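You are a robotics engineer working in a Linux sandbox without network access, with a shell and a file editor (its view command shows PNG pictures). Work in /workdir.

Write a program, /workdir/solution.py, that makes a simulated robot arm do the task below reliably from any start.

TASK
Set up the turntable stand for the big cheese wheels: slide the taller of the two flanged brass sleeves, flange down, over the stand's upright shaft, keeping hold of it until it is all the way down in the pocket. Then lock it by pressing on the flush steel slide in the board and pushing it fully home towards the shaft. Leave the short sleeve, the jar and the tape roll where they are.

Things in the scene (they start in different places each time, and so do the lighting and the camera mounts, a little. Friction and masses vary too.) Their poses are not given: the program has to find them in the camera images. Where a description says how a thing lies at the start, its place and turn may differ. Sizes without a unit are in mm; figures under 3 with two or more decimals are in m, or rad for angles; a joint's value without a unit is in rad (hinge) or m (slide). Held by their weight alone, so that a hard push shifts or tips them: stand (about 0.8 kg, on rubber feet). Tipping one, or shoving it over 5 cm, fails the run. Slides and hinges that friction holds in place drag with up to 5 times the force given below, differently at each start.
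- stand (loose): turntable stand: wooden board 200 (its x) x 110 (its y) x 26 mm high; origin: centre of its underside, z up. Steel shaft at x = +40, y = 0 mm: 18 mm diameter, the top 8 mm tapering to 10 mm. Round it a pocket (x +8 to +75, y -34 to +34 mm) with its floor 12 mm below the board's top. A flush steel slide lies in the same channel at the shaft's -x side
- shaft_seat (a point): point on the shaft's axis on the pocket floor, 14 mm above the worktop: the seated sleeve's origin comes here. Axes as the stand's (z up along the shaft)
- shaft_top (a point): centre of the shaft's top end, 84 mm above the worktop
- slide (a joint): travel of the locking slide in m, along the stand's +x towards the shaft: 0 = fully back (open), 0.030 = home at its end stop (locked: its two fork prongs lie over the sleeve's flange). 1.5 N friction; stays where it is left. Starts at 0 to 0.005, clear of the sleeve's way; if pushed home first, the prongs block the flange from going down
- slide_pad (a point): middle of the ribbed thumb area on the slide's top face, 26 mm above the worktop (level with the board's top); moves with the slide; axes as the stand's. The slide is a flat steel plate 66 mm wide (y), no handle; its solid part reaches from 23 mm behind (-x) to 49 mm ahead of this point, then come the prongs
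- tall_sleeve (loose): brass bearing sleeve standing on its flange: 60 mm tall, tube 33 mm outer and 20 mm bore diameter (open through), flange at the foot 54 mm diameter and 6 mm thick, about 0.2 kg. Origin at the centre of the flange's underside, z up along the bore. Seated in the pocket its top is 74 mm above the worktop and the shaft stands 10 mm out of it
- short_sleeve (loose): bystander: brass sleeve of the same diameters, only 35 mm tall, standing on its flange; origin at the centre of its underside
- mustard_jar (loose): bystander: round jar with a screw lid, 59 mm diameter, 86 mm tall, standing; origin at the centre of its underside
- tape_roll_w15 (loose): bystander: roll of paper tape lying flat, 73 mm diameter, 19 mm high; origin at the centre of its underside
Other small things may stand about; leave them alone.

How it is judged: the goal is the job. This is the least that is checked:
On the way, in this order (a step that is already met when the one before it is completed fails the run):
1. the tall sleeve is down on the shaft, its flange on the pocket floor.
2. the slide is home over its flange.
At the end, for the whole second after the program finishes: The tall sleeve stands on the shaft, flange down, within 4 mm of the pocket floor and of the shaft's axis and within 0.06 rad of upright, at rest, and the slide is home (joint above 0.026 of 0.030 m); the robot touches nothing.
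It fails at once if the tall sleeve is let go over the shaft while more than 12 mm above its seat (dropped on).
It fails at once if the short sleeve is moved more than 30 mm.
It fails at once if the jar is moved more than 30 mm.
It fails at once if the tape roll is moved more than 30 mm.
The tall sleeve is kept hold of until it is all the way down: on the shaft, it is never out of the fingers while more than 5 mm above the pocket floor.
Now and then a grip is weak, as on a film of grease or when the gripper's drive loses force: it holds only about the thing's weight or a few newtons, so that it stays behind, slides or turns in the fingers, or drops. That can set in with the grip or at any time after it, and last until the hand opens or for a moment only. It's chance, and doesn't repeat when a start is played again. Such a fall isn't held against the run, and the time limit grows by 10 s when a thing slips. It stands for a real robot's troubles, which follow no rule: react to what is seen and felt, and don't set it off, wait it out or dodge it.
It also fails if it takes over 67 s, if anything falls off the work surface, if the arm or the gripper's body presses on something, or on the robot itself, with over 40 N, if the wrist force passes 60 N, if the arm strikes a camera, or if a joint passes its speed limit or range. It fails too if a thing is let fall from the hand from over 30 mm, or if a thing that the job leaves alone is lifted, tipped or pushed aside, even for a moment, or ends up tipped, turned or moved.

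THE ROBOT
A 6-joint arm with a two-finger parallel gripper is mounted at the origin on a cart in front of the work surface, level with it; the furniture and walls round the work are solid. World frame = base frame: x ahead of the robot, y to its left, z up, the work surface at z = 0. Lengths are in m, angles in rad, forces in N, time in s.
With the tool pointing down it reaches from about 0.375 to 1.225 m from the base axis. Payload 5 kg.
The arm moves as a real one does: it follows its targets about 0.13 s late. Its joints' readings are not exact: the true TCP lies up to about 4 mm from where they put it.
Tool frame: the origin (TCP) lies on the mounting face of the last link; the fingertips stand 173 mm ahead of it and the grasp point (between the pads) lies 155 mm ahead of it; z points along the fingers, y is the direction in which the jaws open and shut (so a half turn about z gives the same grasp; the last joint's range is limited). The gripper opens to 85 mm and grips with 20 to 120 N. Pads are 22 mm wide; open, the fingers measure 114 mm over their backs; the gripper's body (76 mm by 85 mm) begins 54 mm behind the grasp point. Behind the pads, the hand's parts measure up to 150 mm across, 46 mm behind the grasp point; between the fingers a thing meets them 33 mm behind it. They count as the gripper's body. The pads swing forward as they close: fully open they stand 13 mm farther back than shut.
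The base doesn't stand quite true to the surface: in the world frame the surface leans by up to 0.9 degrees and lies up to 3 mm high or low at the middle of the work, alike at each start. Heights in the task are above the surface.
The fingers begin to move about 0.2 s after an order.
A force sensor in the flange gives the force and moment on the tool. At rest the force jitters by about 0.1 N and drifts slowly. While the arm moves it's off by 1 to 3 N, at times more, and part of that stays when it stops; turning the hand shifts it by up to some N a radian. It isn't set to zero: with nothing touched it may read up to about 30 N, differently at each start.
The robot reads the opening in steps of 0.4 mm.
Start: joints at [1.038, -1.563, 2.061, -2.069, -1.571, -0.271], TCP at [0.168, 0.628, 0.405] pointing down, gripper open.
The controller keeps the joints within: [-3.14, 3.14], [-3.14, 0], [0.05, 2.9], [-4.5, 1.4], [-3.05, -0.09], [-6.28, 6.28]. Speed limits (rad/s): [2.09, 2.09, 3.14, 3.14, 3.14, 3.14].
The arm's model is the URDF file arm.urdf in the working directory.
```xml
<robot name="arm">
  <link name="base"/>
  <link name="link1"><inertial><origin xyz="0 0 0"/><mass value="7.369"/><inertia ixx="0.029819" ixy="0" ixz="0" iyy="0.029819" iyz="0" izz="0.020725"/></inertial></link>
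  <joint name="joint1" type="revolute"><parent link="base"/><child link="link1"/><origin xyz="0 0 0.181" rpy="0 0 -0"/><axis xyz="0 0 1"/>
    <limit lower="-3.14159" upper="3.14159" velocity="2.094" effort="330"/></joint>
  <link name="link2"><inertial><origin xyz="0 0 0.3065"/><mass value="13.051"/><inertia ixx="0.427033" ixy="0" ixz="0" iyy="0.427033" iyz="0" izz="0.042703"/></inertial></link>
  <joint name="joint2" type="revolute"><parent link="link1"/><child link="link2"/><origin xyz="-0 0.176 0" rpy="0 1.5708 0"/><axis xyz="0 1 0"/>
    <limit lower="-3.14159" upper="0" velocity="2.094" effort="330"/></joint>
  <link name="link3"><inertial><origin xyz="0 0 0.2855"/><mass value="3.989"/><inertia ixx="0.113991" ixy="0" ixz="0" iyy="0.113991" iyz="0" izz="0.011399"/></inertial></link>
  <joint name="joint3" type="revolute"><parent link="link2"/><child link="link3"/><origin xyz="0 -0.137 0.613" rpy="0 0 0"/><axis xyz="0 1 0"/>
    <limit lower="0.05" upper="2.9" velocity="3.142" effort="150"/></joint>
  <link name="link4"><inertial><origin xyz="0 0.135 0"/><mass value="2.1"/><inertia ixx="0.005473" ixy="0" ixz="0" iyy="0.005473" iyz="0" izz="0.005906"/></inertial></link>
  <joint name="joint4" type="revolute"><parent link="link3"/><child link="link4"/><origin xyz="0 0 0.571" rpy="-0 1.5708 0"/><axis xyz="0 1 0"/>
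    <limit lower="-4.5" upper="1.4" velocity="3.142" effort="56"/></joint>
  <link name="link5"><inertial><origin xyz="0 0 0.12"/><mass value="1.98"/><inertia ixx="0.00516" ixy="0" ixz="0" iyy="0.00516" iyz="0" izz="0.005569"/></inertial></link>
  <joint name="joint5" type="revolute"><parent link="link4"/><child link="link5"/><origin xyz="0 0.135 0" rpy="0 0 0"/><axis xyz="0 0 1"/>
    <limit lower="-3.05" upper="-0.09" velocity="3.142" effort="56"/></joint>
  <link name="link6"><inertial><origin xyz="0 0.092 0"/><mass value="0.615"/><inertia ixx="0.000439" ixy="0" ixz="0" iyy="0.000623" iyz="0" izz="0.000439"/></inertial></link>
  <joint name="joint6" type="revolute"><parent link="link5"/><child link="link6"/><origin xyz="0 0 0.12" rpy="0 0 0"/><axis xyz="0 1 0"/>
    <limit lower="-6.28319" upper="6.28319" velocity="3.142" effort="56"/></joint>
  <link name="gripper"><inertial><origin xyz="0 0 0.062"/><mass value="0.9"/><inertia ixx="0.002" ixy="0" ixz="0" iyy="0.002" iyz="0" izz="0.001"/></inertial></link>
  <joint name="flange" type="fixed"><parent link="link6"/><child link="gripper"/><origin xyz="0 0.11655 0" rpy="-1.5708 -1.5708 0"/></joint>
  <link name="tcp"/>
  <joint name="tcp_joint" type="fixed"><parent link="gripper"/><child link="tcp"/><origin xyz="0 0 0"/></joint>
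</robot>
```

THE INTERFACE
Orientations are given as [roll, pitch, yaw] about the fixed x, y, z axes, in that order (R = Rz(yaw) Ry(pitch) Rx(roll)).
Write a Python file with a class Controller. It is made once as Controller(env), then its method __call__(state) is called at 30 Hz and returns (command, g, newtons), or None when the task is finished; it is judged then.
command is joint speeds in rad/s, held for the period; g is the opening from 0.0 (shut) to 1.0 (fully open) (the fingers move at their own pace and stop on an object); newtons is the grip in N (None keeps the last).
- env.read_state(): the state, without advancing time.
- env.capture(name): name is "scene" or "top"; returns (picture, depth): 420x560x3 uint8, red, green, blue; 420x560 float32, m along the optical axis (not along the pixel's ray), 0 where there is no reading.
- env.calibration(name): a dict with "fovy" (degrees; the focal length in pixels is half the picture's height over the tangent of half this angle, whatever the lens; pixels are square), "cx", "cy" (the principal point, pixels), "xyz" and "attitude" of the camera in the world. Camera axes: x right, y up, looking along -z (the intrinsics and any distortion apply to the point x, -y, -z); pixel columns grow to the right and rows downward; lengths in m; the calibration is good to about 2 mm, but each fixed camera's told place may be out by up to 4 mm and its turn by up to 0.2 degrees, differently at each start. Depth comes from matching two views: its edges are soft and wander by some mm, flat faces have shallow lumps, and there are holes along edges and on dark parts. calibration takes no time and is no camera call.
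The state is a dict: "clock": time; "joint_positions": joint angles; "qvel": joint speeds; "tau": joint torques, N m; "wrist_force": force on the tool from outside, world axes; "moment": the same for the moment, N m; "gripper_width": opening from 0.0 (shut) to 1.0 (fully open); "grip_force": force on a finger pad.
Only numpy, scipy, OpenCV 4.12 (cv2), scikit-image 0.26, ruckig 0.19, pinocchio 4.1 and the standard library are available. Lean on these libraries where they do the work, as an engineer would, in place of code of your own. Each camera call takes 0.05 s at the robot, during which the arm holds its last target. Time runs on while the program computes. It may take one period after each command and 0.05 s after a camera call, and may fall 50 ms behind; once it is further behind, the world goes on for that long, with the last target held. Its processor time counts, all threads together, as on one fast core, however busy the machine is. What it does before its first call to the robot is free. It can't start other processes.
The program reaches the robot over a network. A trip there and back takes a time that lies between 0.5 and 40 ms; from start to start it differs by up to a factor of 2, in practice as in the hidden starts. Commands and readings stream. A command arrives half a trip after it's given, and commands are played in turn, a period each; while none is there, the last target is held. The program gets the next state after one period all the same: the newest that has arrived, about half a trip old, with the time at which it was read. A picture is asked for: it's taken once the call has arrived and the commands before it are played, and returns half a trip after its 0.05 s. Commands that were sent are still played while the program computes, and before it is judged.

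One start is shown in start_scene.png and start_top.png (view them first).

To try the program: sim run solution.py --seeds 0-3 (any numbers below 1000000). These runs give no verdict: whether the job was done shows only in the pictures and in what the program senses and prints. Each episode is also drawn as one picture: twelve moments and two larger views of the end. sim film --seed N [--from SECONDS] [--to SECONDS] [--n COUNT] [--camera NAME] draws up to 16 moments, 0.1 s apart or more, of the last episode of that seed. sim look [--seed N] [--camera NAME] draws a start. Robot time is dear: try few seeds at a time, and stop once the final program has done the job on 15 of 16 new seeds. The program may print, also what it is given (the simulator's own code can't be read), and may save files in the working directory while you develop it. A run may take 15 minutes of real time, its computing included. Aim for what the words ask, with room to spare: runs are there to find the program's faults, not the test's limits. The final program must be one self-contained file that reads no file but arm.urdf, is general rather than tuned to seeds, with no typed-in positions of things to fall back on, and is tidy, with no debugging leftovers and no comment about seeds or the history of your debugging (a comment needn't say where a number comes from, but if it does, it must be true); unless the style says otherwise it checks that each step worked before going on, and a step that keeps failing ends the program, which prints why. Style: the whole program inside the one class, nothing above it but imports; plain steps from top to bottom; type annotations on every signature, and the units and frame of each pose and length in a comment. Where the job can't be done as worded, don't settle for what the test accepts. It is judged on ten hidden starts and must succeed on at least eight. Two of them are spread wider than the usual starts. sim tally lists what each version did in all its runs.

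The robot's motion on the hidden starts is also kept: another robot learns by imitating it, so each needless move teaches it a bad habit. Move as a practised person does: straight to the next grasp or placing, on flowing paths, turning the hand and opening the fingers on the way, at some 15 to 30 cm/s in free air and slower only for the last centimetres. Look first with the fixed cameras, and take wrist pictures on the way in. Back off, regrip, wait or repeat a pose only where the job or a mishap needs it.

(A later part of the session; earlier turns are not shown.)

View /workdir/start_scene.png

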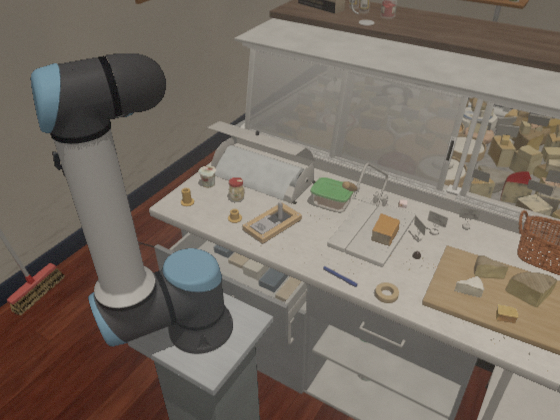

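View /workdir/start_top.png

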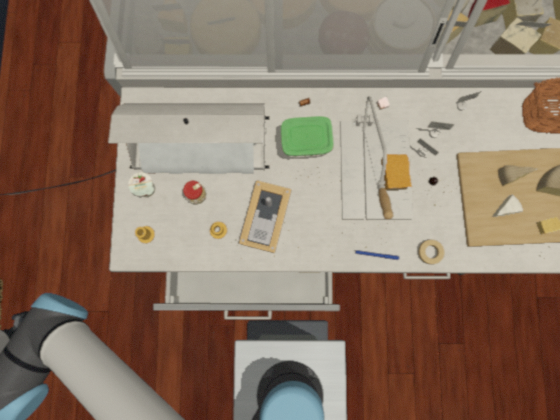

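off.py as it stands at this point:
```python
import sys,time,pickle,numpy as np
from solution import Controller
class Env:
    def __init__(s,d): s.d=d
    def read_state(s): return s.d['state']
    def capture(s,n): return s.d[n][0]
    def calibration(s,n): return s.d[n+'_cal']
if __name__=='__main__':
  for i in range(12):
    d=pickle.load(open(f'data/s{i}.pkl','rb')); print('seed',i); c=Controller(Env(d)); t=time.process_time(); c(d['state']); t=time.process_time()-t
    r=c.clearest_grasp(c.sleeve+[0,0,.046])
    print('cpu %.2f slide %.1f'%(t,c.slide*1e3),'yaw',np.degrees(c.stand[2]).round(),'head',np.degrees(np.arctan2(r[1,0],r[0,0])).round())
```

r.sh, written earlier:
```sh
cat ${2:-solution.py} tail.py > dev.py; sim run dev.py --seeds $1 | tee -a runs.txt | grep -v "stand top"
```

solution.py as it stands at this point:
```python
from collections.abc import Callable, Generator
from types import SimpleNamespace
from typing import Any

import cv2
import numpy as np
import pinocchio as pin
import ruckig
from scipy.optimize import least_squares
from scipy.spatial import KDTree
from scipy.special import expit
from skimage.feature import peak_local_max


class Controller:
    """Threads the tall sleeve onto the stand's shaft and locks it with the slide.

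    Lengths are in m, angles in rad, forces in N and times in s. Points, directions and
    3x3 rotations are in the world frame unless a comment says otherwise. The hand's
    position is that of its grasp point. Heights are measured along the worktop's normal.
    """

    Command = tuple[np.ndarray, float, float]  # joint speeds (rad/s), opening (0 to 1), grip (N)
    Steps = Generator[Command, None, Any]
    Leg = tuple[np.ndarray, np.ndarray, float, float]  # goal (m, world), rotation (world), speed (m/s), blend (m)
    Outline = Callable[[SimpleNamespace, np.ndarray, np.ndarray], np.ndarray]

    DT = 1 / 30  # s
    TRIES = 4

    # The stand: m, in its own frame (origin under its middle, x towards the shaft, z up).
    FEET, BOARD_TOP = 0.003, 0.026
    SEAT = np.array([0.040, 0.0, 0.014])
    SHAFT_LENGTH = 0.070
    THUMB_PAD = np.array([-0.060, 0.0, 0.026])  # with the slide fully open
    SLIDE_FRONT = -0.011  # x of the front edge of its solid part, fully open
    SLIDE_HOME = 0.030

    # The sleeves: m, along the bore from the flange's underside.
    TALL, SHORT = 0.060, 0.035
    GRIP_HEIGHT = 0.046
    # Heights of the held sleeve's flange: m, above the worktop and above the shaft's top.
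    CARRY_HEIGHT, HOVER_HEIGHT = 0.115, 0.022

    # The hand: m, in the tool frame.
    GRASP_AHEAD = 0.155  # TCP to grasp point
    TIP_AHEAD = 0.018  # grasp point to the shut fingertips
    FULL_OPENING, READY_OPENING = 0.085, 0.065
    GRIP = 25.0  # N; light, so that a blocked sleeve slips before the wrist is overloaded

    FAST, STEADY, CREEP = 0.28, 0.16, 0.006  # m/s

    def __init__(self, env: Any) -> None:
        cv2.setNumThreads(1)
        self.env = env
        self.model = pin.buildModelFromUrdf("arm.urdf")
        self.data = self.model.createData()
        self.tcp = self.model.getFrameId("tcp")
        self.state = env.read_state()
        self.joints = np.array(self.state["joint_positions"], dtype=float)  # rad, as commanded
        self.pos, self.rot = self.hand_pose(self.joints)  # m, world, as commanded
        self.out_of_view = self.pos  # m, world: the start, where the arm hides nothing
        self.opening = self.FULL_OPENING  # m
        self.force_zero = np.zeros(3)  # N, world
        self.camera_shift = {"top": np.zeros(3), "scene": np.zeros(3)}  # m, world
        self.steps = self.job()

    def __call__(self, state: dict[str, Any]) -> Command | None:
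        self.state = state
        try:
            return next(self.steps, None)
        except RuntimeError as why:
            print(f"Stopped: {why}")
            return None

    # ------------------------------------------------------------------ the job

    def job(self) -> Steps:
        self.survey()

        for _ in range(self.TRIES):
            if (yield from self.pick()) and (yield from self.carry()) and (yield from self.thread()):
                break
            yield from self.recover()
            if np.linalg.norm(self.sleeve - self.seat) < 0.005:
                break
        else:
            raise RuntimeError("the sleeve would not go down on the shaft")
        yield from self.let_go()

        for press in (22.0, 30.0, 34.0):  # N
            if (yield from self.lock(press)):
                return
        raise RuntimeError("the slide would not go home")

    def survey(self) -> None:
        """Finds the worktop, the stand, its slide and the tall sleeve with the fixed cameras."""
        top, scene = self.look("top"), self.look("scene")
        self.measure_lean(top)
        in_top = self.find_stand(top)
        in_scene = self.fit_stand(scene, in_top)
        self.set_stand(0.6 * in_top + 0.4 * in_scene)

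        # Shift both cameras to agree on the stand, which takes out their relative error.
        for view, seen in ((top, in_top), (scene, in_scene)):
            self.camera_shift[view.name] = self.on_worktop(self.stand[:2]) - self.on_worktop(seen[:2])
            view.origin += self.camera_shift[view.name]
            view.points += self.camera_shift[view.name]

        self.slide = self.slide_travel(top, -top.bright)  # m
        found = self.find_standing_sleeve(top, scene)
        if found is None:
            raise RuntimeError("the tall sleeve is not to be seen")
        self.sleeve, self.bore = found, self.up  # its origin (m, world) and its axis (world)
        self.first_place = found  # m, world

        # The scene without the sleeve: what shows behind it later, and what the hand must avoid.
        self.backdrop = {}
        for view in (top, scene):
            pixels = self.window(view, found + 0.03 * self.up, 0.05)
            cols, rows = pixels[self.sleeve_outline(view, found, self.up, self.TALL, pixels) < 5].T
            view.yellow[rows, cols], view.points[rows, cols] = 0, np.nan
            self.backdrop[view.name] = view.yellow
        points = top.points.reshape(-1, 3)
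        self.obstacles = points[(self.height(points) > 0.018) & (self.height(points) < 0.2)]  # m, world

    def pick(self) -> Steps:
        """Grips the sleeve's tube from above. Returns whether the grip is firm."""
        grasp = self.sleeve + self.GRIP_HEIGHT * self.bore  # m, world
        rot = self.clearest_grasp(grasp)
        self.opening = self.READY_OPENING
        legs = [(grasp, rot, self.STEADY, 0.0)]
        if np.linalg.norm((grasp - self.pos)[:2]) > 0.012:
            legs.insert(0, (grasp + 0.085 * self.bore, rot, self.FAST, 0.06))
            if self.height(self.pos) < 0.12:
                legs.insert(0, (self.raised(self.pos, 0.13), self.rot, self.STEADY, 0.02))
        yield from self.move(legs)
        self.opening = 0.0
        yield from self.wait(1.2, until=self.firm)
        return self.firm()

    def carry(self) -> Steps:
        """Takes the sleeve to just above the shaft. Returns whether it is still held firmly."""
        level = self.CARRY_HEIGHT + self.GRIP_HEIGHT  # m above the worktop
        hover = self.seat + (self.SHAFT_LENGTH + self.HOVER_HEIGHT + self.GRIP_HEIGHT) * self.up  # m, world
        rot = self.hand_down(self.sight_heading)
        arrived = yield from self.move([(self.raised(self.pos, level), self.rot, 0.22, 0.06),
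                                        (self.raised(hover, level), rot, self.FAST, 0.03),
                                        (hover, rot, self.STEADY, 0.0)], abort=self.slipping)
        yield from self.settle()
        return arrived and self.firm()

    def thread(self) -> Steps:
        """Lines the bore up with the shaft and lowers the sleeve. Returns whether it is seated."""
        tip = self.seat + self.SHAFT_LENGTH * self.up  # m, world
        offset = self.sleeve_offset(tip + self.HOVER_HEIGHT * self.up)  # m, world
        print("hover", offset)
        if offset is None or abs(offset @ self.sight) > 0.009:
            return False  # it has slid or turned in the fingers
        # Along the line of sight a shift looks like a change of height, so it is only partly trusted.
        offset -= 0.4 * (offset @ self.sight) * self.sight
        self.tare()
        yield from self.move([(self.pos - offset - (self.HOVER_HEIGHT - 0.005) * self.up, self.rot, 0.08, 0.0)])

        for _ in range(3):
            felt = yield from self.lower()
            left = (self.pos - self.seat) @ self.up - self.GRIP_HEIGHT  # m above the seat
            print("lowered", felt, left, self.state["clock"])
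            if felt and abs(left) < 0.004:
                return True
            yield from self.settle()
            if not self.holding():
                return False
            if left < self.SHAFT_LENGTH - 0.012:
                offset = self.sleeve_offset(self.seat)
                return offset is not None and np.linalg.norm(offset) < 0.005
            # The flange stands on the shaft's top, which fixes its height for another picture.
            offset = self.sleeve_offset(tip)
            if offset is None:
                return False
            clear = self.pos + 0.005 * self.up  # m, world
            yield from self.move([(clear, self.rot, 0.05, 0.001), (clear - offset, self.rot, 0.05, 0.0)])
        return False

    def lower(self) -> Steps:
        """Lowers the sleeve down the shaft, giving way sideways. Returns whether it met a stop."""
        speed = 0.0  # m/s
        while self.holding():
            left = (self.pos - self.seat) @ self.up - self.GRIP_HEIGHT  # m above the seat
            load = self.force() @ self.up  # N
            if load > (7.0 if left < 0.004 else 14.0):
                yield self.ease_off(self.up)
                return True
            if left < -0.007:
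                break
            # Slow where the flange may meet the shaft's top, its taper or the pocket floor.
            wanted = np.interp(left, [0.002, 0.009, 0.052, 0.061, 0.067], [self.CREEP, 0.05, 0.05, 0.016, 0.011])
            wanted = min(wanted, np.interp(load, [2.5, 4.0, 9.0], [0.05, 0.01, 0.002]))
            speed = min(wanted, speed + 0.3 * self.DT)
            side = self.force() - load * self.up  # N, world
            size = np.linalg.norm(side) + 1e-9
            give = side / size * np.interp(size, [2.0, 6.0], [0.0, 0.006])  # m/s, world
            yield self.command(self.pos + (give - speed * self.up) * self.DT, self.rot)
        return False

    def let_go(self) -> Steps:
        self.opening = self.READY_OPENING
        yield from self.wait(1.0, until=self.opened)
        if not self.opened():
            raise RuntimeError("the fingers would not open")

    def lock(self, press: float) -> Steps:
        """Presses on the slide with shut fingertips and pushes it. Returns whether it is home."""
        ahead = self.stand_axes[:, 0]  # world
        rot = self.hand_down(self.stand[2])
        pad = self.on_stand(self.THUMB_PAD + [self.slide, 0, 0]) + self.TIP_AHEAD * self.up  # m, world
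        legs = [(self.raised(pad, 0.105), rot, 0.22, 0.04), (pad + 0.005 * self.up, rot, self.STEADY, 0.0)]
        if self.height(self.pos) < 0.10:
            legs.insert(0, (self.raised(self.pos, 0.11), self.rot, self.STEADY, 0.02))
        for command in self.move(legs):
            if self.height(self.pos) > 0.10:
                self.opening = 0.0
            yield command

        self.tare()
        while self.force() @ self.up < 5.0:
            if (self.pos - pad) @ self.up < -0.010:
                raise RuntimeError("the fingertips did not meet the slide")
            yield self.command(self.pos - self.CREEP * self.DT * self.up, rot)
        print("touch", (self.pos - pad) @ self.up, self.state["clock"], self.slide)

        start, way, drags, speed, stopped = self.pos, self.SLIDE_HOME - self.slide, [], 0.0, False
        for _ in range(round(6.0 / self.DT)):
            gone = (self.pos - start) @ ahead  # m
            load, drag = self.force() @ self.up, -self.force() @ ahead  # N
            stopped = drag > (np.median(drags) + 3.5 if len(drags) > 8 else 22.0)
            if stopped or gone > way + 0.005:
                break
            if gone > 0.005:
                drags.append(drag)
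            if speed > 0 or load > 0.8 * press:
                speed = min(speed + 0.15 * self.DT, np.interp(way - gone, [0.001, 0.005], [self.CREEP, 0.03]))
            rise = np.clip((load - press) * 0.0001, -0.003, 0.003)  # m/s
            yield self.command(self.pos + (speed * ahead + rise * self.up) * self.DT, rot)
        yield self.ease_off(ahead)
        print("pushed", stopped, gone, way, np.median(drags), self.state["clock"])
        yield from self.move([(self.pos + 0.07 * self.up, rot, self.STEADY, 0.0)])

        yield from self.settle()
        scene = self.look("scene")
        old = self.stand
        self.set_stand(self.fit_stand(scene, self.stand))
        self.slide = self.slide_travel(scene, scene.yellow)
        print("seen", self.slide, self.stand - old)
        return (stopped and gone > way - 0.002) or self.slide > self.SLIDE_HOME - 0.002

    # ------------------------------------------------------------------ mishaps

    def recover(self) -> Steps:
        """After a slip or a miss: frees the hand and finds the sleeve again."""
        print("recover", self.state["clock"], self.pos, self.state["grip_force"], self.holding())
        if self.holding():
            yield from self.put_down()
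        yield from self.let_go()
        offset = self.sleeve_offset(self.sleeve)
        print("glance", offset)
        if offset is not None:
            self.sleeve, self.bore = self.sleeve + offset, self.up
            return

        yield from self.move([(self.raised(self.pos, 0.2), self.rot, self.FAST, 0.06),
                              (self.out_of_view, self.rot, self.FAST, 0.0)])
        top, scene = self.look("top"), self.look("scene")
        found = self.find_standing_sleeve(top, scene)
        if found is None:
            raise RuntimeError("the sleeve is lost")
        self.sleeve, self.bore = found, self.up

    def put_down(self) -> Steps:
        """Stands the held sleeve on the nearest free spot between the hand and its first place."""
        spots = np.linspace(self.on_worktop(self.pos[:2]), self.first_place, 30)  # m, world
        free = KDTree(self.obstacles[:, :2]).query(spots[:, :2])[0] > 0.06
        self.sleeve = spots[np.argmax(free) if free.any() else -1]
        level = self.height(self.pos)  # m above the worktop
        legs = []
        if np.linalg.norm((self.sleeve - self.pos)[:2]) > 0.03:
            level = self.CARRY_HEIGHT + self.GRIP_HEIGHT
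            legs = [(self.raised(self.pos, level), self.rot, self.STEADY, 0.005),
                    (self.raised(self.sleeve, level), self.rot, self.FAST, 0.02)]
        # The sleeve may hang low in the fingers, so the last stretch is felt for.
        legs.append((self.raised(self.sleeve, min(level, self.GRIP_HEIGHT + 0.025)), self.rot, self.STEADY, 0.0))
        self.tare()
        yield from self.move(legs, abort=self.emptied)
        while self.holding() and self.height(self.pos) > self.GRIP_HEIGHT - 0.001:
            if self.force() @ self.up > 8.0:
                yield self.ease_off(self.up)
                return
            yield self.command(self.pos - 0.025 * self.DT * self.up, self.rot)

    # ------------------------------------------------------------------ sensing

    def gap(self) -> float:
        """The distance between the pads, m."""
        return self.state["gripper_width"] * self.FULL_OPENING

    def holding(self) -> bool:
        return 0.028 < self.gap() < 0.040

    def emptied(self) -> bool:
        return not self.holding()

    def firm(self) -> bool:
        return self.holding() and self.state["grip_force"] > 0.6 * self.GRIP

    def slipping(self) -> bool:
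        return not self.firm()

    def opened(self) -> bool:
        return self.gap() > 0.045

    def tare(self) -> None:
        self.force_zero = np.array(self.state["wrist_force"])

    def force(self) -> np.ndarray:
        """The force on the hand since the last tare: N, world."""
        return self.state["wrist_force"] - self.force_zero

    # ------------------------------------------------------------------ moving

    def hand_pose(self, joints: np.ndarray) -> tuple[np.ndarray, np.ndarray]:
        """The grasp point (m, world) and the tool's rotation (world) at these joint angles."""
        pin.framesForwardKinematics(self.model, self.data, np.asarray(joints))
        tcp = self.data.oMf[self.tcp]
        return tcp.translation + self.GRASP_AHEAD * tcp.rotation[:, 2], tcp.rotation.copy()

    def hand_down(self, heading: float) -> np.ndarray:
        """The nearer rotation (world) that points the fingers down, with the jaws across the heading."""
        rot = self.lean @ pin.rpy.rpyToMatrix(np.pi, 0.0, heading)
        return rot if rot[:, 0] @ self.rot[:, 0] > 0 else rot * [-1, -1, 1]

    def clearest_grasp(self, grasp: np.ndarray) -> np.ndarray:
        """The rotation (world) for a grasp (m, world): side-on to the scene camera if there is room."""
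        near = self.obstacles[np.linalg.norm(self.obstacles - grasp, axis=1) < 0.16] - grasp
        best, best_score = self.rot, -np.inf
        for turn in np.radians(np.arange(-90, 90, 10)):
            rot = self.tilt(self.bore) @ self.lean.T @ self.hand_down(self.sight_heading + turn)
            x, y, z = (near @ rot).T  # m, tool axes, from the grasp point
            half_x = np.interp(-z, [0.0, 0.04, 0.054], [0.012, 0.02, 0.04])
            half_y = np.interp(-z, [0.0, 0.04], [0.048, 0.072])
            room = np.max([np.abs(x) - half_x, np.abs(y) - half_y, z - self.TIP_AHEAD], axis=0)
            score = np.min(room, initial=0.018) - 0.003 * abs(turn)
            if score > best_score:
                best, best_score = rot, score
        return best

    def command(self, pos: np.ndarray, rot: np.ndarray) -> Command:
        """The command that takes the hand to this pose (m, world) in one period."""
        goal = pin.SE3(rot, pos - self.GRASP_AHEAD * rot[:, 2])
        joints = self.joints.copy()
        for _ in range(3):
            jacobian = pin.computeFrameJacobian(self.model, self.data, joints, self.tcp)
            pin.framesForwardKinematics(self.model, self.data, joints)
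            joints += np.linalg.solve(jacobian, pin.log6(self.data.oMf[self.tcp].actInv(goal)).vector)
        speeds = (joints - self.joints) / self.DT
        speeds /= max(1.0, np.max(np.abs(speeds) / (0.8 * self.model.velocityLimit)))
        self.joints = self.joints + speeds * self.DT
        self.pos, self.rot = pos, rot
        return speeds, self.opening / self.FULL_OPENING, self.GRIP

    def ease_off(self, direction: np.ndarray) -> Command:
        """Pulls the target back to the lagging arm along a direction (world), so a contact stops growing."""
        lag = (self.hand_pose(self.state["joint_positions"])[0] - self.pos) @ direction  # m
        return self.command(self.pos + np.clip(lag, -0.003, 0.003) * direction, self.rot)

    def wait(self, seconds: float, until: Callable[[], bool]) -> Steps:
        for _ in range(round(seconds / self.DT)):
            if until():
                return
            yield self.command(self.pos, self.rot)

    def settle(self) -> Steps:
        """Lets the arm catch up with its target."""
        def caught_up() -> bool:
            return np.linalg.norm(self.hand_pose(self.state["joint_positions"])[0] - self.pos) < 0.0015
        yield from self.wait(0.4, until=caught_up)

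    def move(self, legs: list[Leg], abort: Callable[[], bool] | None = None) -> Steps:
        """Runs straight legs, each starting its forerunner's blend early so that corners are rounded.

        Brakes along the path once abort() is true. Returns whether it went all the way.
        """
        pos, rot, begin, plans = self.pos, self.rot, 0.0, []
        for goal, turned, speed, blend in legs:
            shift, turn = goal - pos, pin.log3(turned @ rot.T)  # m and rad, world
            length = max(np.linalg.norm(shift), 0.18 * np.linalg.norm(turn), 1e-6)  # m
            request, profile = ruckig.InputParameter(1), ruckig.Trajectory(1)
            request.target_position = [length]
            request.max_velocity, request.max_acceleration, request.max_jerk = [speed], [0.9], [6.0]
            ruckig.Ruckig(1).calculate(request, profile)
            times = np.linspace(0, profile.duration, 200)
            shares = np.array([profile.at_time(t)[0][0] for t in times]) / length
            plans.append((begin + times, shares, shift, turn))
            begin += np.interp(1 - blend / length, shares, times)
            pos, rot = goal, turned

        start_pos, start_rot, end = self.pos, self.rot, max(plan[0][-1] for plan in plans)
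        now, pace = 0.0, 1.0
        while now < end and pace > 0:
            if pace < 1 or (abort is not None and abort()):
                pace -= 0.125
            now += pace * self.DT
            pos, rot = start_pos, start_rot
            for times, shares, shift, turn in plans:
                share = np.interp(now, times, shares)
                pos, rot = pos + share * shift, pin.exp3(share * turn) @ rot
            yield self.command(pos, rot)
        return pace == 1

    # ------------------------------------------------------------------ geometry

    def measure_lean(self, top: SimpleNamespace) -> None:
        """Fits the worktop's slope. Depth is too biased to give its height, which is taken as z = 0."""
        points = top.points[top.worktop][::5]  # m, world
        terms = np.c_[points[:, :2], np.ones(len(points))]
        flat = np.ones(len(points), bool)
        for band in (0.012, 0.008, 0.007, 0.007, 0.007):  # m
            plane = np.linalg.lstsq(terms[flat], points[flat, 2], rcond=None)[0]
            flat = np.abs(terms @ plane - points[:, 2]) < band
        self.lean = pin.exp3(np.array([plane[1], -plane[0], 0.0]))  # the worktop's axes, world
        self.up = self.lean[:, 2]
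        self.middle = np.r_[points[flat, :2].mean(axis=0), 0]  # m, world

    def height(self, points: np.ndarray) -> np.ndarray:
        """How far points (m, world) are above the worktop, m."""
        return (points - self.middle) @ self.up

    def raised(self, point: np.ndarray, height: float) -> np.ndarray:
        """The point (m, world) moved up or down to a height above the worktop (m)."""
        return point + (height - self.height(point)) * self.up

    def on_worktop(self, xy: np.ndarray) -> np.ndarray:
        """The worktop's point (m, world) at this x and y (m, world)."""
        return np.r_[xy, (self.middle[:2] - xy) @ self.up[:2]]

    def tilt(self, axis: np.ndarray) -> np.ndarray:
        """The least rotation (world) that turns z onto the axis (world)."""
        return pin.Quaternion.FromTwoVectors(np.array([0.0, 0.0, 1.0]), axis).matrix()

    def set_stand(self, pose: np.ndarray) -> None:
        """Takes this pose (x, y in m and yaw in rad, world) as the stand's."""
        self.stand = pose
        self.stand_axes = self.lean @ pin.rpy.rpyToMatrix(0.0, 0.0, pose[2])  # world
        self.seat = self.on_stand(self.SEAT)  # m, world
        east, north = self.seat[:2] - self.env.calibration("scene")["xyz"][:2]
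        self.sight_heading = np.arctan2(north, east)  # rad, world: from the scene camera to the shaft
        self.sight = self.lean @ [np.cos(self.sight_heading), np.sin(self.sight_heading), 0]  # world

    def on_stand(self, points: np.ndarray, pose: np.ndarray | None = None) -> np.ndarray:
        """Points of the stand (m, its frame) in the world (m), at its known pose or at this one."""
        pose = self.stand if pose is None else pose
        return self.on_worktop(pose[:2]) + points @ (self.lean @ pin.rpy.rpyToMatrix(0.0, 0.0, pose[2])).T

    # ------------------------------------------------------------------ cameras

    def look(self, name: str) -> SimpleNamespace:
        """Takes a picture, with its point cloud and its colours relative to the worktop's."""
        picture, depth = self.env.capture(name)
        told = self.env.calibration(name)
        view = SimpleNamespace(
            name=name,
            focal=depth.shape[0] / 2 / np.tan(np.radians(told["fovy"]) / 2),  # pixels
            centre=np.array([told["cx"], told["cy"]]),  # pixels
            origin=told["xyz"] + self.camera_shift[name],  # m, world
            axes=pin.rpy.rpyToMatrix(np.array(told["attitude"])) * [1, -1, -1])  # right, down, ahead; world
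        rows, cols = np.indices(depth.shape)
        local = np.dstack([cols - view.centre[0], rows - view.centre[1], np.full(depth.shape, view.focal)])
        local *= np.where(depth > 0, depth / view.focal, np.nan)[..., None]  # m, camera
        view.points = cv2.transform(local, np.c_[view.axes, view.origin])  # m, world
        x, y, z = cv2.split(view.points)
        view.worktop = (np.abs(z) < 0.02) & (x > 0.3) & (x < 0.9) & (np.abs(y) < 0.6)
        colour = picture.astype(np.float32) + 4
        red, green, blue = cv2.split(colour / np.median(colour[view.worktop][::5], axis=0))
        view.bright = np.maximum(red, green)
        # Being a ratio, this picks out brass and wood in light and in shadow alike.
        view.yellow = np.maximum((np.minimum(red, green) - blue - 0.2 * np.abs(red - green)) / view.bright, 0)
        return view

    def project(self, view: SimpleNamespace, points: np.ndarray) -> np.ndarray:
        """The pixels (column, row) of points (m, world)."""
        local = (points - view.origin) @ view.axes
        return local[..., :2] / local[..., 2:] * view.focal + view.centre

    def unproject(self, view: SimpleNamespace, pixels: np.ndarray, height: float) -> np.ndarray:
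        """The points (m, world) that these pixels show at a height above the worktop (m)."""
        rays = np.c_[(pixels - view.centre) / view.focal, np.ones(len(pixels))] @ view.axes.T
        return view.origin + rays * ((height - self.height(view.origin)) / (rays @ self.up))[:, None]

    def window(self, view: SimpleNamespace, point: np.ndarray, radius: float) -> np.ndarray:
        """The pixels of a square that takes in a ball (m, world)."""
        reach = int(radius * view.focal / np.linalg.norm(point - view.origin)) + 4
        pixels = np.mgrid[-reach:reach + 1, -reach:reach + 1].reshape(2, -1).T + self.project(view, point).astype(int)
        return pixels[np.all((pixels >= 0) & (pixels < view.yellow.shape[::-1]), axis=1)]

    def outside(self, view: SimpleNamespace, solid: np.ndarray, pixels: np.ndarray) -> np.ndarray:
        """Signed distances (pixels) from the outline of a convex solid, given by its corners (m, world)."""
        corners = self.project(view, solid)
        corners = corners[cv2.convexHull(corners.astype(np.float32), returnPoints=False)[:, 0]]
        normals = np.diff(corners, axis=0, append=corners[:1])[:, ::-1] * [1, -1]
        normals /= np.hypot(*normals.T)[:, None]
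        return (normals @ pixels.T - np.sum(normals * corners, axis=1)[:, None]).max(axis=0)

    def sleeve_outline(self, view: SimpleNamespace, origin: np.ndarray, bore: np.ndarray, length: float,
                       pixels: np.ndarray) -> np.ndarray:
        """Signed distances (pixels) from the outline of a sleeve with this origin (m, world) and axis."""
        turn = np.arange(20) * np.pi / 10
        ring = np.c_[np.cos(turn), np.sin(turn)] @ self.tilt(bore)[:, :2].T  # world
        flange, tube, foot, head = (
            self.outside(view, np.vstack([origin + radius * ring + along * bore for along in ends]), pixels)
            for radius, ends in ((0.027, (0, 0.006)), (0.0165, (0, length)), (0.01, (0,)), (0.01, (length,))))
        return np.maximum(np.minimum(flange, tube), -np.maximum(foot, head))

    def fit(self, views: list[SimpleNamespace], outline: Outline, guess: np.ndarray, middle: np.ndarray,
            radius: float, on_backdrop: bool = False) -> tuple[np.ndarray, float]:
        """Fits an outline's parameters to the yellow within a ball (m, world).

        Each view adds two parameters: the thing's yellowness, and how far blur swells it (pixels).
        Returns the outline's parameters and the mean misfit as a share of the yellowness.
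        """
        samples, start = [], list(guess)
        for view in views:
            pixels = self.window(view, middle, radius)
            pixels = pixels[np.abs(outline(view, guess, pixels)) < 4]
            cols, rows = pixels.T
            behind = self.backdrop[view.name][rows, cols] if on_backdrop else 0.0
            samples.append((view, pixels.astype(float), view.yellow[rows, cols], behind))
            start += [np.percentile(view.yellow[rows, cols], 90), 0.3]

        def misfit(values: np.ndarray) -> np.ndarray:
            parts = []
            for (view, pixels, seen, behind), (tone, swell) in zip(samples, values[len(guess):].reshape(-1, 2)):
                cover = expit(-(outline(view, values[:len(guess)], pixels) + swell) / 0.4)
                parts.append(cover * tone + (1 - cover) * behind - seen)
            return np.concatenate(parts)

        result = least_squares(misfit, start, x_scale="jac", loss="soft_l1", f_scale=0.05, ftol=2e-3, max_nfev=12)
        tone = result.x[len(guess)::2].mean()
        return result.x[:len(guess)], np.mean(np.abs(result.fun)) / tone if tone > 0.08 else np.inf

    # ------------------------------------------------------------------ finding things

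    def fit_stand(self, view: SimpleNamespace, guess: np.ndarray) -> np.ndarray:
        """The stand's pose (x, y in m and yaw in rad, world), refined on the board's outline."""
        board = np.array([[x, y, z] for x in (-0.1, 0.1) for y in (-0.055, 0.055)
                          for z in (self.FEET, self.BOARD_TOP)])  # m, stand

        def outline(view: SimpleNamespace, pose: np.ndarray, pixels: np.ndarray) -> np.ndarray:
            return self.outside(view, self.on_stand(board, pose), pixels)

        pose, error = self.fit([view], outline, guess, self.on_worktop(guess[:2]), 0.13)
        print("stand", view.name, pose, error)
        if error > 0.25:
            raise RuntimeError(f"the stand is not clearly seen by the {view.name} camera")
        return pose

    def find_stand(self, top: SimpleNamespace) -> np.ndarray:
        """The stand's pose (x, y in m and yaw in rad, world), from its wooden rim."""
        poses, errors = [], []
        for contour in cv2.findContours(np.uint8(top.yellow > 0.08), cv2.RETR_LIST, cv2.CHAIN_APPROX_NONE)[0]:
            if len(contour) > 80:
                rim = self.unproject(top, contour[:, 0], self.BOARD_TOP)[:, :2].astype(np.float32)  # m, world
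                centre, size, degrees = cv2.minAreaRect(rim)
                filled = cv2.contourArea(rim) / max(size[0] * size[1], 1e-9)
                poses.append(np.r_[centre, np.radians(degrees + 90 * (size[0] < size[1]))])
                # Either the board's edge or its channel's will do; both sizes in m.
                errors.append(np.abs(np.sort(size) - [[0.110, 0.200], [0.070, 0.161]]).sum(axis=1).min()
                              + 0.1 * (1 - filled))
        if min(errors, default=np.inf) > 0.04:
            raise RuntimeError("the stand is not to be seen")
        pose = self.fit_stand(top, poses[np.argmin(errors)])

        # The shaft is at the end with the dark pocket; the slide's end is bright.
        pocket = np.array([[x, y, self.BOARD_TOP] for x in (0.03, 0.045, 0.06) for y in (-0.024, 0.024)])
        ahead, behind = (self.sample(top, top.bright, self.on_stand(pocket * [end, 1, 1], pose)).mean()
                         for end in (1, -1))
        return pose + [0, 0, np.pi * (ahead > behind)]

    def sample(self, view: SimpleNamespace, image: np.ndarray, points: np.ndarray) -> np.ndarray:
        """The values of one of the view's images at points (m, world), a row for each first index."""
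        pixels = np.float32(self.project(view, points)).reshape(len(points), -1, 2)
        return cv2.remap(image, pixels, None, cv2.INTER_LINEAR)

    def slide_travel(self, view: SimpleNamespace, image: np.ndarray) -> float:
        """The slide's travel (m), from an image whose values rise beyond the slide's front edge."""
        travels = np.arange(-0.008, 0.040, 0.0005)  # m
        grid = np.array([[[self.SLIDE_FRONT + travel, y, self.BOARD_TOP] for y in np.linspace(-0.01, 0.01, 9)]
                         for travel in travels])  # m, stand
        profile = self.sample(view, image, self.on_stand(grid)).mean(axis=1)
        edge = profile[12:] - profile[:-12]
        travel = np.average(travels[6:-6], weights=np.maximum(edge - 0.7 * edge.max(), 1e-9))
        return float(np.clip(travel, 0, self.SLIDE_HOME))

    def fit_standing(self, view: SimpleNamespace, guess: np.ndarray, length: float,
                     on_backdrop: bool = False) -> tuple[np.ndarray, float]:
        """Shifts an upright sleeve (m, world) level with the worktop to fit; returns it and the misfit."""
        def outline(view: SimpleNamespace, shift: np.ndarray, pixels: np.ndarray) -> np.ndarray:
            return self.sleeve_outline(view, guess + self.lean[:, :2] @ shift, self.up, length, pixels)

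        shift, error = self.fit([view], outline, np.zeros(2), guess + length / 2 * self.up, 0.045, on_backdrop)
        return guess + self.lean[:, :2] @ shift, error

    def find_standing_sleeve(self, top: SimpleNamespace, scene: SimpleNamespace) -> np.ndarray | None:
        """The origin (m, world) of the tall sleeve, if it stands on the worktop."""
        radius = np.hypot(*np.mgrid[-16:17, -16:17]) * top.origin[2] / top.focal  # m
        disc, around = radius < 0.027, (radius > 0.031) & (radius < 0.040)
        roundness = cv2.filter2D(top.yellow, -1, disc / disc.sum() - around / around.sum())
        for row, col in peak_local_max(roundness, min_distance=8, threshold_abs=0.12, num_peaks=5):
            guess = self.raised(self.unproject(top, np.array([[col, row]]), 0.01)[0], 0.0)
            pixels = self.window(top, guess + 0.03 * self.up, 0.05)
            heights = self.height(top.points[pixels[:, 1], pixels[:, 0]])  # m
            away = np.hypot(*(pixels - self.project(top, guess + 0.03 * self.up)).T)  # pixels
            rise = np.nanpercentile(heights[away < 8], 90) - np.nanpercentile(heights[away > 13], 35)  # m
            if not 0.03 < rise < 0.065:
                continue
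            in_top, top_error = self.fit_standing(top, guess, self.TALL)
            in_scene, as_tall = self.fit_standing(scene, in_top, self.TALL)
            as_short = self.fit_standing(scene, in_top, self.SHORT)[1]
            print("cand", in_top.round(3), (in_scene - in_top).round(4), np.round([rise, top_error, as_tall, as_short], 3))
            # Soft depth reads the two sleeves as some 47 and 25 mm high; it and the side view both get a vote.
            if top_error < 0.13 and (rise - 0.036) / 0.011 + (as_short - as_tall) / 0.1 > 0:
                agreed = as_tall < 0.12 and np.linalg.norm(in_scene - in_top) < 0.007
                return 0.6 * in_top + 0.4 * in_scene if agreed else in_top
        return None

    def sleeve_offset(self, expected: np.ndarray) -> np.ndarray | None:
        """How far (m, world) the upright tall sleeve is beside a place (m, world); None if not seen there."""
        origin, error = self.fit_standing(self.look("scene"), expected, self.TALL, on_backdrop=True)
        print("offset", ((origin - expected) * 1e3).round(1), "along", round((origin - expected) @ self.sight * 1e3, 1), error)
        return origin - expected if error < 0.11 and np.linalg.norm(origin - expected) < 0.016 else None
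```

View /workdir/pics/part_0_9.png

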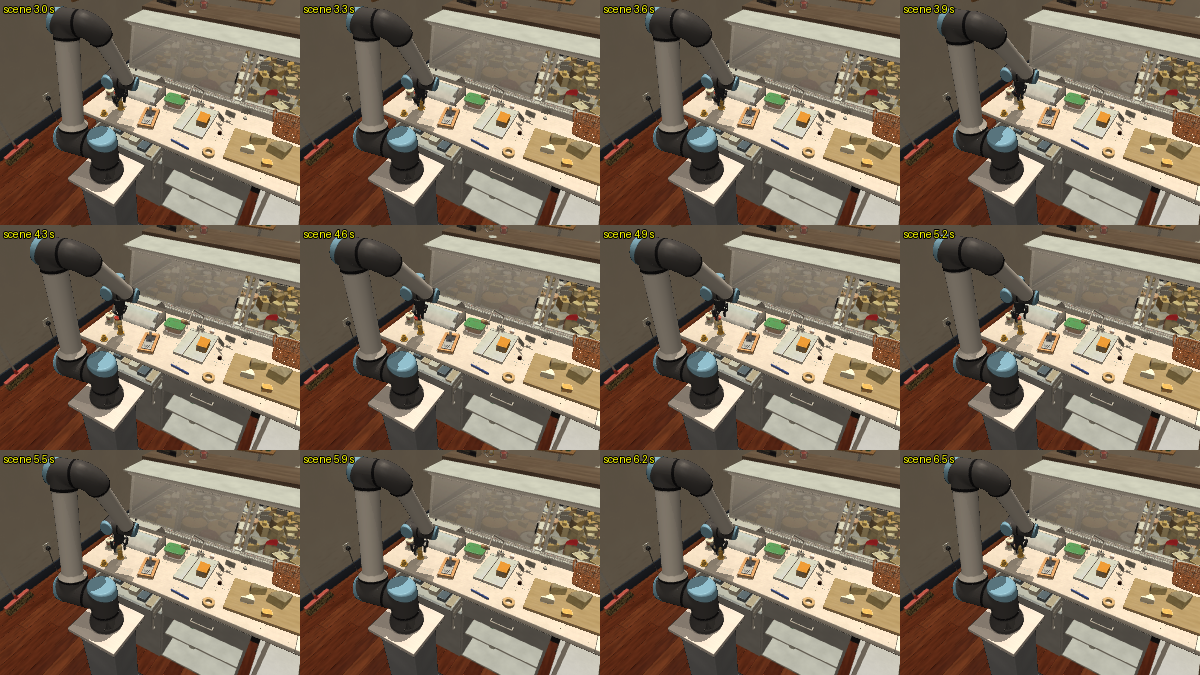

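```bash
cd /workdir; python3 - <<'E'
s=open('solution.py').read()
def rep(a,b,n=1):
    global s
    assert s.count(a)==n,(a,s.count(a)); s=s.replace(a,b)
def between(a,b,new):
    global s
    i=s.index(a); j=s.index(b,i); s=s[:i]+new+s[j:]
between("        for _ in range(self.TRIES):","    def survey",'''        for _ in range(self.TRIES):
            if (yield from self.pick()) and (yield from self.carry()) and (yield from self.thread()):
                yield from self.let_go()
                break
            yield from self.recover()
            if np.linalg.norm(self.sleeve - self.seat) < 0.007:
                print("The sleeve slipped from the fingers and went down the shaft by itself.")
                break
        else:
            raise RuntimeError("the sleeve would not go down on the shaft")

        for press in (20.0, 28.0, 32.0):  # N
            if (yield from self.lock(press)):
                return
        raise RuntimeError("the slide would not go home")

''')
rep("""        self.obstacles = points[(self.height(points) > 0.018) & (self.height(points) < 0.2)]  # m, world
""","""        self.obstacles = points[(self.height(points) > 0.018) & (points[:, 0] > 0.33)]  # m, world
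""")
rep("""        yield from self.wait(1.2, until=self.firm)
        return self.firm()

    def carry""","""        yield from self.wait(1.2, until=self.firm)
        self.missed = not self.holding()
        return self.firm()

    def carry""")
between("        level = self.CARRY_HEIGHT + self.GRIP_HEIGHT  # m above the worktop\n        hover","        yield from self.settle()\n        return arrived",'''        hover = self.seat + (self.SHAFT_LENGTH + self.HOVER_HEIGHT + self.GRIP_HEIGHT) * self.up  # m, world
        way = KDTree(np.linspace(self.pos[:2], hover[:2], 30))
        passed = self.obstacles[way.query(self.obstacles[:, :2], distance_upper_bound=0.055)[0] < np.inf]
        passed = passed[np.linalg.norm(passed[:, :2] - hover[:2], axis=1) > 0.03]  # all but the shaft
        lift = np.max(self.height(passed), initial=0.035) + 0.03  # m, the flange above the worktop
        if np.linalg.norm((hover - self.pos)[:2]) < 0.13:
            lift = self.CARRY_HEIGHT
        rot = self.hand_down(self.sight_heading)
        arrived = yield from self.move(
            [(self.raised(self.pos, lift + self.GRIP_HEIGHT), self.rot, 0.22, 0.04),
             (self.raised(hover, max(lift, self.CARRY_HEIGHT) + self.GRIP_HEIGHT), rot, self.FAST, 0.02),
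             (hover, rot, self.STEADY, 0.0)], abort=self.slipping)
''')
rep("""        print("hover", offset)
""","")
rep("""                offset = self.sleeve_offset(self.seat)
""","""                # It has shifted in the fingers, or jammed: see which.
                offset = self.sleeve_offset(self.seat, tolerance=0.2)
""")
rep("""            stopped = drag > (np.median(drags) + 3.5 if len(drags) > 8 else 22.0)
""","""            rise = 3.5 if gone > way - 0.003 else 6.0  # N over the running drag that means a stop
            stopped = drag > (np.median(drags) + rise if len(drags) > 5 else 0.8 * press)
""")
rep("""            rise = np.clip((load - press) * 0.0001, -0.003, 0.003)  # m/s
            yield self.command(self.pos + (speed * ahead + rise * self.up) * self.DT, rot)
        yield self.ease_off(ahead)
""","""            give = np.clip((load - press) * 0.0001, -0.003, 0.003)  # m/s
            yield self.command(self.pos + (speed * ahead + give * self.up) * self.DT, rot)
        yield self.command(self.pos + 0.0005 * self.up, rot)
""")
rep("        return (stopped and gone > way - 0.002) or self.slide > self.SLIDE_HOME - 0.002\n",
"        return self.slide > self.SLIDE_HOME - (0.0035 if stopped and gone > way - 0.002 else 0.001)\n")
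between("    def recover(","    def put_down",'''    def recover(self) -> Steps:
        """After a slip or a miss: frees the hand, finds the sleeve and stands it up if it lies."""
        print("recover", self.state["clock"], self.pos, self.state["grip_force"], self.holding())
        if self.holding():
            yield from self.put_down()
        yield from self.let_go()
        for _ in range(self.TRIES):
            yield from self.find_again()
            if self.bore @ self.up > 0.8:
                return
            yield from self.stand_up()
        raise RuntimeError("the sleeve would not stand up")

    def find_again(self) -> Steps:
        """Looks for the sleeve where it last stood, and failing that everywhere."""
        if not self.missed and np.linalg.norm((self.sleeve - self.pos)[:2]) < 0.1:
            offset = self.sleeve_offset(self.sleeve)
            if offset is not None:
                self.sleeve, self.bore = self.sleeve + offset, self.up
                return
        rot = self.hand_down(self.sight_heading)
        yield from self.move([(self.raised(self.pos, 0.2), self.rot, self.FAST, 0.05),
                              (self.out_of_view, rot, self.FAST, 0.0)])
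        top, scene = self.look("top"), self.look("scene")
        self.set_stand((self.fit_stand(top, self.stand) + self.fit_stand(scene, self.stand)) / 2)
        self.slide = min(self.slide, self.slide_travel(top, -top.bright))
        self.sleeve, self.bore = self.find_fallen_sleeve(top, scene)

    def free_spot(self, near: np.ndarray) -> np.ndarray:
        """The first clear spot of the worktop (m, world) from a point (m, world) to the sleeve's first place."""
        spots = np.linspace(self.on_worktop(near[:2]), self.first_place, 30)  # m, world
        free = KDTree(self.obstacles[:, :2]).query(spots[:, :2])[0] > 0.06
        return spots[np.argmax(free) if free.any() else -1]

''')
between('''        """Stands the held sleeve on the nearest''',"        level = self.height(self.pos)",'''        """Stands the held sleeve on the nearest clear spot."""
        self.sleeve = self.free_spot(self.pos)
''')
rep("""    # ------------------------------------------------------------------ sensing
""",'''    def stand_up(self) -> Steps:
        """Takes the lying sleeve with a slanted hand and tips it onto its flange on a clear spot."""
        take, take_rot, put, put_rot, spot = self.plan_stand_up()
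        self.opening = self.READY_OPENING
        yield from self.move([(self.raised(take - 0.05 * take_rot[:, 2], 0.14), take_rot, 0.22, 0.03),
                              (take - 0.03 * take_rot[:, 2], take_rot, self.STEADY, 0.02),
                              (take, take_rot, 0.06, 0.0)])
        self.opening = 0.0
        yield from self.wait(1.2, until=self.firm)
        self.missed = not self.firm() or not (yield from self.move(
            [(self.raised(take, 0.13), take_rot, self.STEADY, 0.03),
             (self.raised(put, 0.13), put_rot, self.STEADY, 0.02),
             (put + 0.008 * self.up, put_rot, self.STEADY, 0.0)], abort=self.emptied))
        if not self.missed:
            yield from self.settle()
            self.tare()
            while self.force() @ self.up < 5.0 and (self.pos - put) @ self.up > -0.008:
                yield self.command(self.pos - 0.012 * self.DT * self.up, self.rot)
            yield self.ease_off(self.up)
            self.sleeve = spot
        yield from self.let_go()
        back = self.pos - 0.05 * self.rot[:, 2]  # m, world
        yield from self.move([(back, self.rot, self.STEADY, 0.02), (self.raised(back, 0.14), self.rot, self.STEADY, 0.04),
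                              (self.raised(back, 0.14), self.hand_down(self.sight_heading), 0.22, 0.0)])

    def plan_stand_up(self) -> tuple[np.ndarray, ...]:
        """The roomiest hand poses to take and to put the lying sleeve, and the spot (all m, world)."""
        if self.bore @ self.up < -0.7:
            raise RuntimeError("the sleeve stands upside down")
        jaws = np.cross(self.up, self.bore) / np.linalg.norm(np.cross(self.up, self.bore))  # world
        right = pin.exp3(-jaws * np.arccos(self.bore @ self.up))  # turns the sleeve upright; world
        things, plans, scores = KDTree(self.obstacles), [], []
        for slant, side in product(np.radians([45, 30]), (1, -1)):
            fingers = pin.exp3(jaws * slant) @ -self.up  # world
            take_rot = np.c_[np.cross(side * jaws, fingers), side * jaws, fingers]
            take = self.sleeve + 0.038 * self.bore - 0.008 * fingers  # m, world
            joints, take_room = self.rehearse(self.joints, self.raised(take, 0.14), take_rot, things)
            take_room = min(take_room, self.rehearse(joints, take, take_rot, things)[1])
            for spot, spin in product((self.free_spot(take), self.first_place), np.radians(np.arange(-135, 136, 45))):
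                turn = pin.exp3(self.up * spin) @ right
                put, put_rot = spot + turn @ (take - self.sleeve), turn @ take_rot
                above, put_room = self.rehearse(joints, self.raised(put, 0.13), put_rot, things)
                put_room = min(put_room, self.rehearse(above, put, put_rot, things)[1])
                plans.append((take, take_rot, put, put_rot, spot))
                scores.append(min(take_room, put_room, 0.02) - 0.002 * abs(spin) - 0.01 * np.linalg.norm(put - take))
        print("plan", np.argmax(scores), max(scores))
        if max(scores) < -0.004:
            raise RuntimeError("the sleeve lies where the hand has no room to stand it up")
        return plans[np.argmax(scores)]

    def rehearse(self, joints: np.ndarray, pos: np.ndarray, rot: np.ndarray,
                 things: KDTree) -> tuple[np.ndarray, float]:
        """Tries a straight move to a pose (m, world) on the model; returns the joints and the least room (m)."""
        start_pos, start_rot = self.hand_pose(joints)
        turn, room = pin.log3(rot @ start_rot.T), np.inf
        # Balls round the open fingers, the hand and the wrist: centres (m, tool axes, from the grasp point).
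        hand = np.array([[0, 0.04, 0], [0, -0.04, 0], [0, 0.05, -0.046], [0, -0.05, -0.046],
                         [0, 0, -0.085], [0, 0, -0.14], [0, 0, -0.2]])
        radii = np.array([0.008, 0.008, 0.02, 0.02, 0.045, 0.045, 0.05, 0.08, 0.075, 0.075])  # m
        for share in np.linspace(0.2, 1, 5):
            at, turned = start_pos + share * (pos - start_pos), pin.exp3(share * turn) @ start_rot
            joints = self.solve(joints, at, turned)
            if (np.linalg.norm(self.hand_pose(joints)[0] - at) > 0.002
                    or np.any(joints < self.model.lowerPositionLimit + 0.15)
                    or np.any(joints > self.model.upperPositionLimit - 0.15)):
                return joints, -np.inf
            centres = np.vstack([at + hand @ turned.T] + [self.data.oMi[joint].translation for joint in (4, 5, 6)])
            to_base = np.hypot(*centres[:, :2].T) - 0.12  # m
            gaps = np.min([things.query(centres, distance_upper_bound=0.12)[0], self.height(centres), to_base], axis=0)
            room = min(room, np.min(gaps - radii))
        return joints, room

    # ------------------------------------------------------------------ sensing
''')
between("    def command(","        speeds = (joints - self.joints)",'''    def solve(self, joints: np.ndarray, pos: np.ndarray, rot: np.ndarray) -> np.ndarray:
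        """The joint angles near these that put the hand at a pose (m, world)."""
        goal = pin.SE3(rot, pos - self.GRASP_AHEAD * rot[:, 2])
        for _ in range(4):
            jacobian = pin.computeFrameJacobian(self.model, self.data, joints, self.tcp)
            pin.framesForwardKinematics(self.model, self.data, joints)
            joints = joints + np.linalg.solve(jacobian, pin.log6(self.data.oMf[self.tcp].actInv(goal)).vector)
        return joints

    def command(self, pos: np.ndarray, rot: np.ndarray) -> Command:
        """The command that takes the hand to this pose (m, world) in one period."""
''')
rep("speeds = (joints - self.joints) / self.DT","speeds = (self.solve(self.joints, pos, rot) - self.joints) / self.DT")
rep("from types import","from itertools import product\nfrom types import")
rep("""        self.force_zero = np.zeros(3)  # N, world
""","""        self.force_zero = np.zeros(3)  # N, world
        self.missed = False  # whether the sleeve was not where the hand last went for it
""")
rep("""            radius: float, on_backdrop: bool = False) -> tuple[np.ndarray, float]:
        \"\"\"Fits an outline's parameters to the yellow within a ball (m, world).
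""","""            radius: float, on_backdrop: bool = False, band: float = 4.0) -> tuple[np.ndarray, float]:
        \"\"\"Fits an outline's parameters to the yellow within a ball (m, world) and a band (pixels) round the guess.
""")
rep("pixels)) < 4]","pixels)) < band]")
rep("start += [np.percentile(view.yellow[rows, cols], 90), 0.3]","start += [np.percentile(view.yellow[rows, cols], 95), 0.3]")
i=s.index("    def sleeve_offset")
s=s[:i]+'''    def find_fallen_sleeve(self, top: SimpleNamespace, scene: SimpleNamespace) -> tuple[np.ndarray, np.ndarray]:
        """The origin (m, world) and axis (world) of the tall sleeve, however it has come to rest."""
        gained = cv2.GaussianBlur(top.yellow - self.backdrop["top"], (0, 0), 5)
        gained[~(top.points[..., 0] > 0.33)] = 0
        row, col = np.unravel_index(np.argmax(gained), gained.shape)
        middle = self.unproject(top, np.array([[col, row]]), 0.03)[0]  # m, world

        def pose(values: np.ndarray) -> tuple[np.ndarray, np.ndarray]:
            """From a point near the sleeve's middle (m, world) and the level rotation (rad) that tips it."""
            bore = pin.exp3(np.r_[values[3:], 0]) @ self.up
            return values[:3] - 0.025 * bore, bore

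        def outline(view: SimpleNamespace, values: np.ndarray, pixels: np.ndarray) -> np.ndarray:
            return self.sleeve_outline(view, *pose(values), self.TALL, pixels)

        tips = [(0.0, 0.0)] + [(1.75 * np.cos(way), 1.75 * np.sin(way)) for way in np.arange(8) * np.pi / 4]  # rad
        fits = [self.fit([top, scene], outline, np.r_[middle, tip], middle, 0.05, True, np.inf) for tip in tips]
        best = fits[np.argmin([error for _, error in fits])][0]
        best, error = self.fit([top, scene], outline, best, best[:3], 0.05, True)
        origin, bore = pose(best)
        print("fallen", origin.round(4), self.height(origin).round(4), bore.round(2), error, np.round([f[1] for f in fits], 3))
        if error > 0.16:
            raise RuntimeError("the sleeve is lost from sight")
        if bore @ self.up > 0.99 and self.height(origin) < 0.007:
            return self.raised(origin, 0.0), self.up
        return origin, bore

    def sleeve_offset(self, expected: np.ndarray, tolerance: float = 0.12) -> np.ndarray | None:
        """How far (m, world) the upright tall sleeve is beside a place (m, world); None if not seen there."""
        origin, error = self.fit_standing(self.look("scene"), expected, self.TALL, on_backdrop=True)
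        print("offset", ((origin - expected) * 1e3).round(1), "along", round((origin - expected) @ self.sight * 1e3, 1), error)
        return origin - expected if error < tolerance and np.linalg.norm(origin - expected) < 0.016 else None
'''
open('solution.py','w').write(s)
E
cat > fault.py <<'E'

_Real = Controller
class Controller(_Real):
    """Fault injection: the fingers part briefly at a chosen share of the first carry."""
    def carry(s):
        if getattr(s,'hit',False): return (yield from super().carry())
        s.hit=True; k=int(abs(s.sleeve[0])*200+abs(s.sleeve[1])*50)
        share=SHARES[k%len(SHARES)]; print('FAULT at share',share)
        a=s.pos.copy(); g=super().carry(); n=0
        try:
            while True:
                c=next(g)
                if np.linalg.norm((s.pos-a)[:2])>share*np.linalg.norm((s.seat-a)[:2])-.05 and s.pos[2]>.07: n+=1
                yield (c[0],0.45,c[2]) if 0<n<8 else c
        except StopIteration as e: return e.value
E
(cat solution.py fault.py; echo "SHARES=[.3,.5,.7,.85]") > f1.py; python3 off.py | grep -c cpu; rm logs/*; bash r.sh 20-23 f1.py
```

```text
12
seed 20: ran (23.38 s, 1.34 s of it while the program computed)
  peaks (forces smoothed over 0.04 s; joint_speed as a share of its limit): {'wrist_N': 31.89, 'joint_speed': 0.3}
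  printed:
    cand [ 0.402  0.326 -0.003] [0.0016 0.0005 0.    ] [0.049 0.031 0.045 0.12 ]
    FAULT at share 0.3
    recover 4.4833 [0.47070821 0.1966528  0.13197587] 0.0 False
    fallen [ 0.4453  0.2145 -0.0014] 0.0005 [0.01 0.02 1.  ] 0.029617441627655297 [0.014 0.094 0.107 0.064 0.061 0.088 0.116 0.08  0.079]
    offset [ 1.3 -3.5  0. ] along -0.6 0.04879812670521419
    lowered True 8.730857111026447e-05 17.3917
    touch 0.0005999999999999901 19.925 0.0018829537155292376
    pushed True 0.027548781499513793 0.028117046284470763 4.087462017519869 21.1917
    seen 0.03 [ 0.00063334 -0.00080982 -0.01089556]
    /workdir/logs/1799218508.92.pkl
seed 21: ran (11.99 s, 1.62 s of it while the program computed)
  peaks (forces smoothed over 0.04 s; joint_speed as a share of its limit): {'wrist_N': 4.78, 'joint_speed': 0.29}
  printed:
    cand [0.493 0.254 0.   ] [0.001  0.0028 0.    ] [0.043 0.069 0.097 0.137]
    FAULT at share 0.85
    recover 5.6583 [0.55668965 0.00465144 0.18307477] 0.0 False
    fallen [0.454  0.2169 0.0246] 0.025 [ 0.87 -0.48 -0.11] 0.045288428061846915 [0.143 0.03  0.03  0.03  0.05  0.053 0.053 0.053 0.062]
    plan 48 -0.010608074851123013
    Stopped: the sleeve lies where the hand has no room to stand it up
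    /workdir/logs/1799218508.98.pkl
seed 22: ran (1.83 s, 0.43 s of it while the program computed)
  peaks (forces smoothed over 0.04 s; joint_speed as a share of its limit): {'wrist_N': 0.04, 'joint_speed': 0.0}
  printed:
    cand [0.534 0.269 0.   ] [-0.0071 -0.012  -0.0001] [0.047 0.046   inf   inf]
    cand [ 0.482 -0.776 -0.002] [0.002  0.0016 0.    ] [0.036 0.252 0.214 0.238]
    Stopped: the tall sleeve is not to be seen
    /workdir/logs/1799218509.36.pkl
seed 23: ran (24.27 s, 1.39 s of it while the program computed)
  peaks (forces smoothed over 0.04 s; joint_speed as a share of its limit): {'wrist_N': 25.87, 'joint_speed': 0.4}
  printed:
    cand [ 0.499  0.432 -0.001] [-0.0004  0.0011 -0.    ] [0.05  0.032 0.039 0.132]
    FAULT at share 0.5
    recover 5.0833 [0.5291498  0.1921571  0.15889795] 0.0 False
    fallen [ 0.5655  0.2007 -0.0006] -0.0007 [0.01 0.03 1.  ] 0.03727287204309778 [0.026 0.102 0.125 0.044 0.076 0.05  0.117 0.085 0.083]
    offset [ 1.9 -0.4  0. ] along 1.4 0.05619169804238918
    lowered True 0.00016925766656069458 17.8833
    touch 0.0010000000000000388 20.6833 0.0033613696855322966
    pushed True 0.02657069663034307 0.026638630314467702 2.0372694068381945 22.0833
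    seen 0.02994414742125101 [0.00021412 0.00041443 0.00275184]
    /workdir/logs/1799218508.99.pkl
4 run
```

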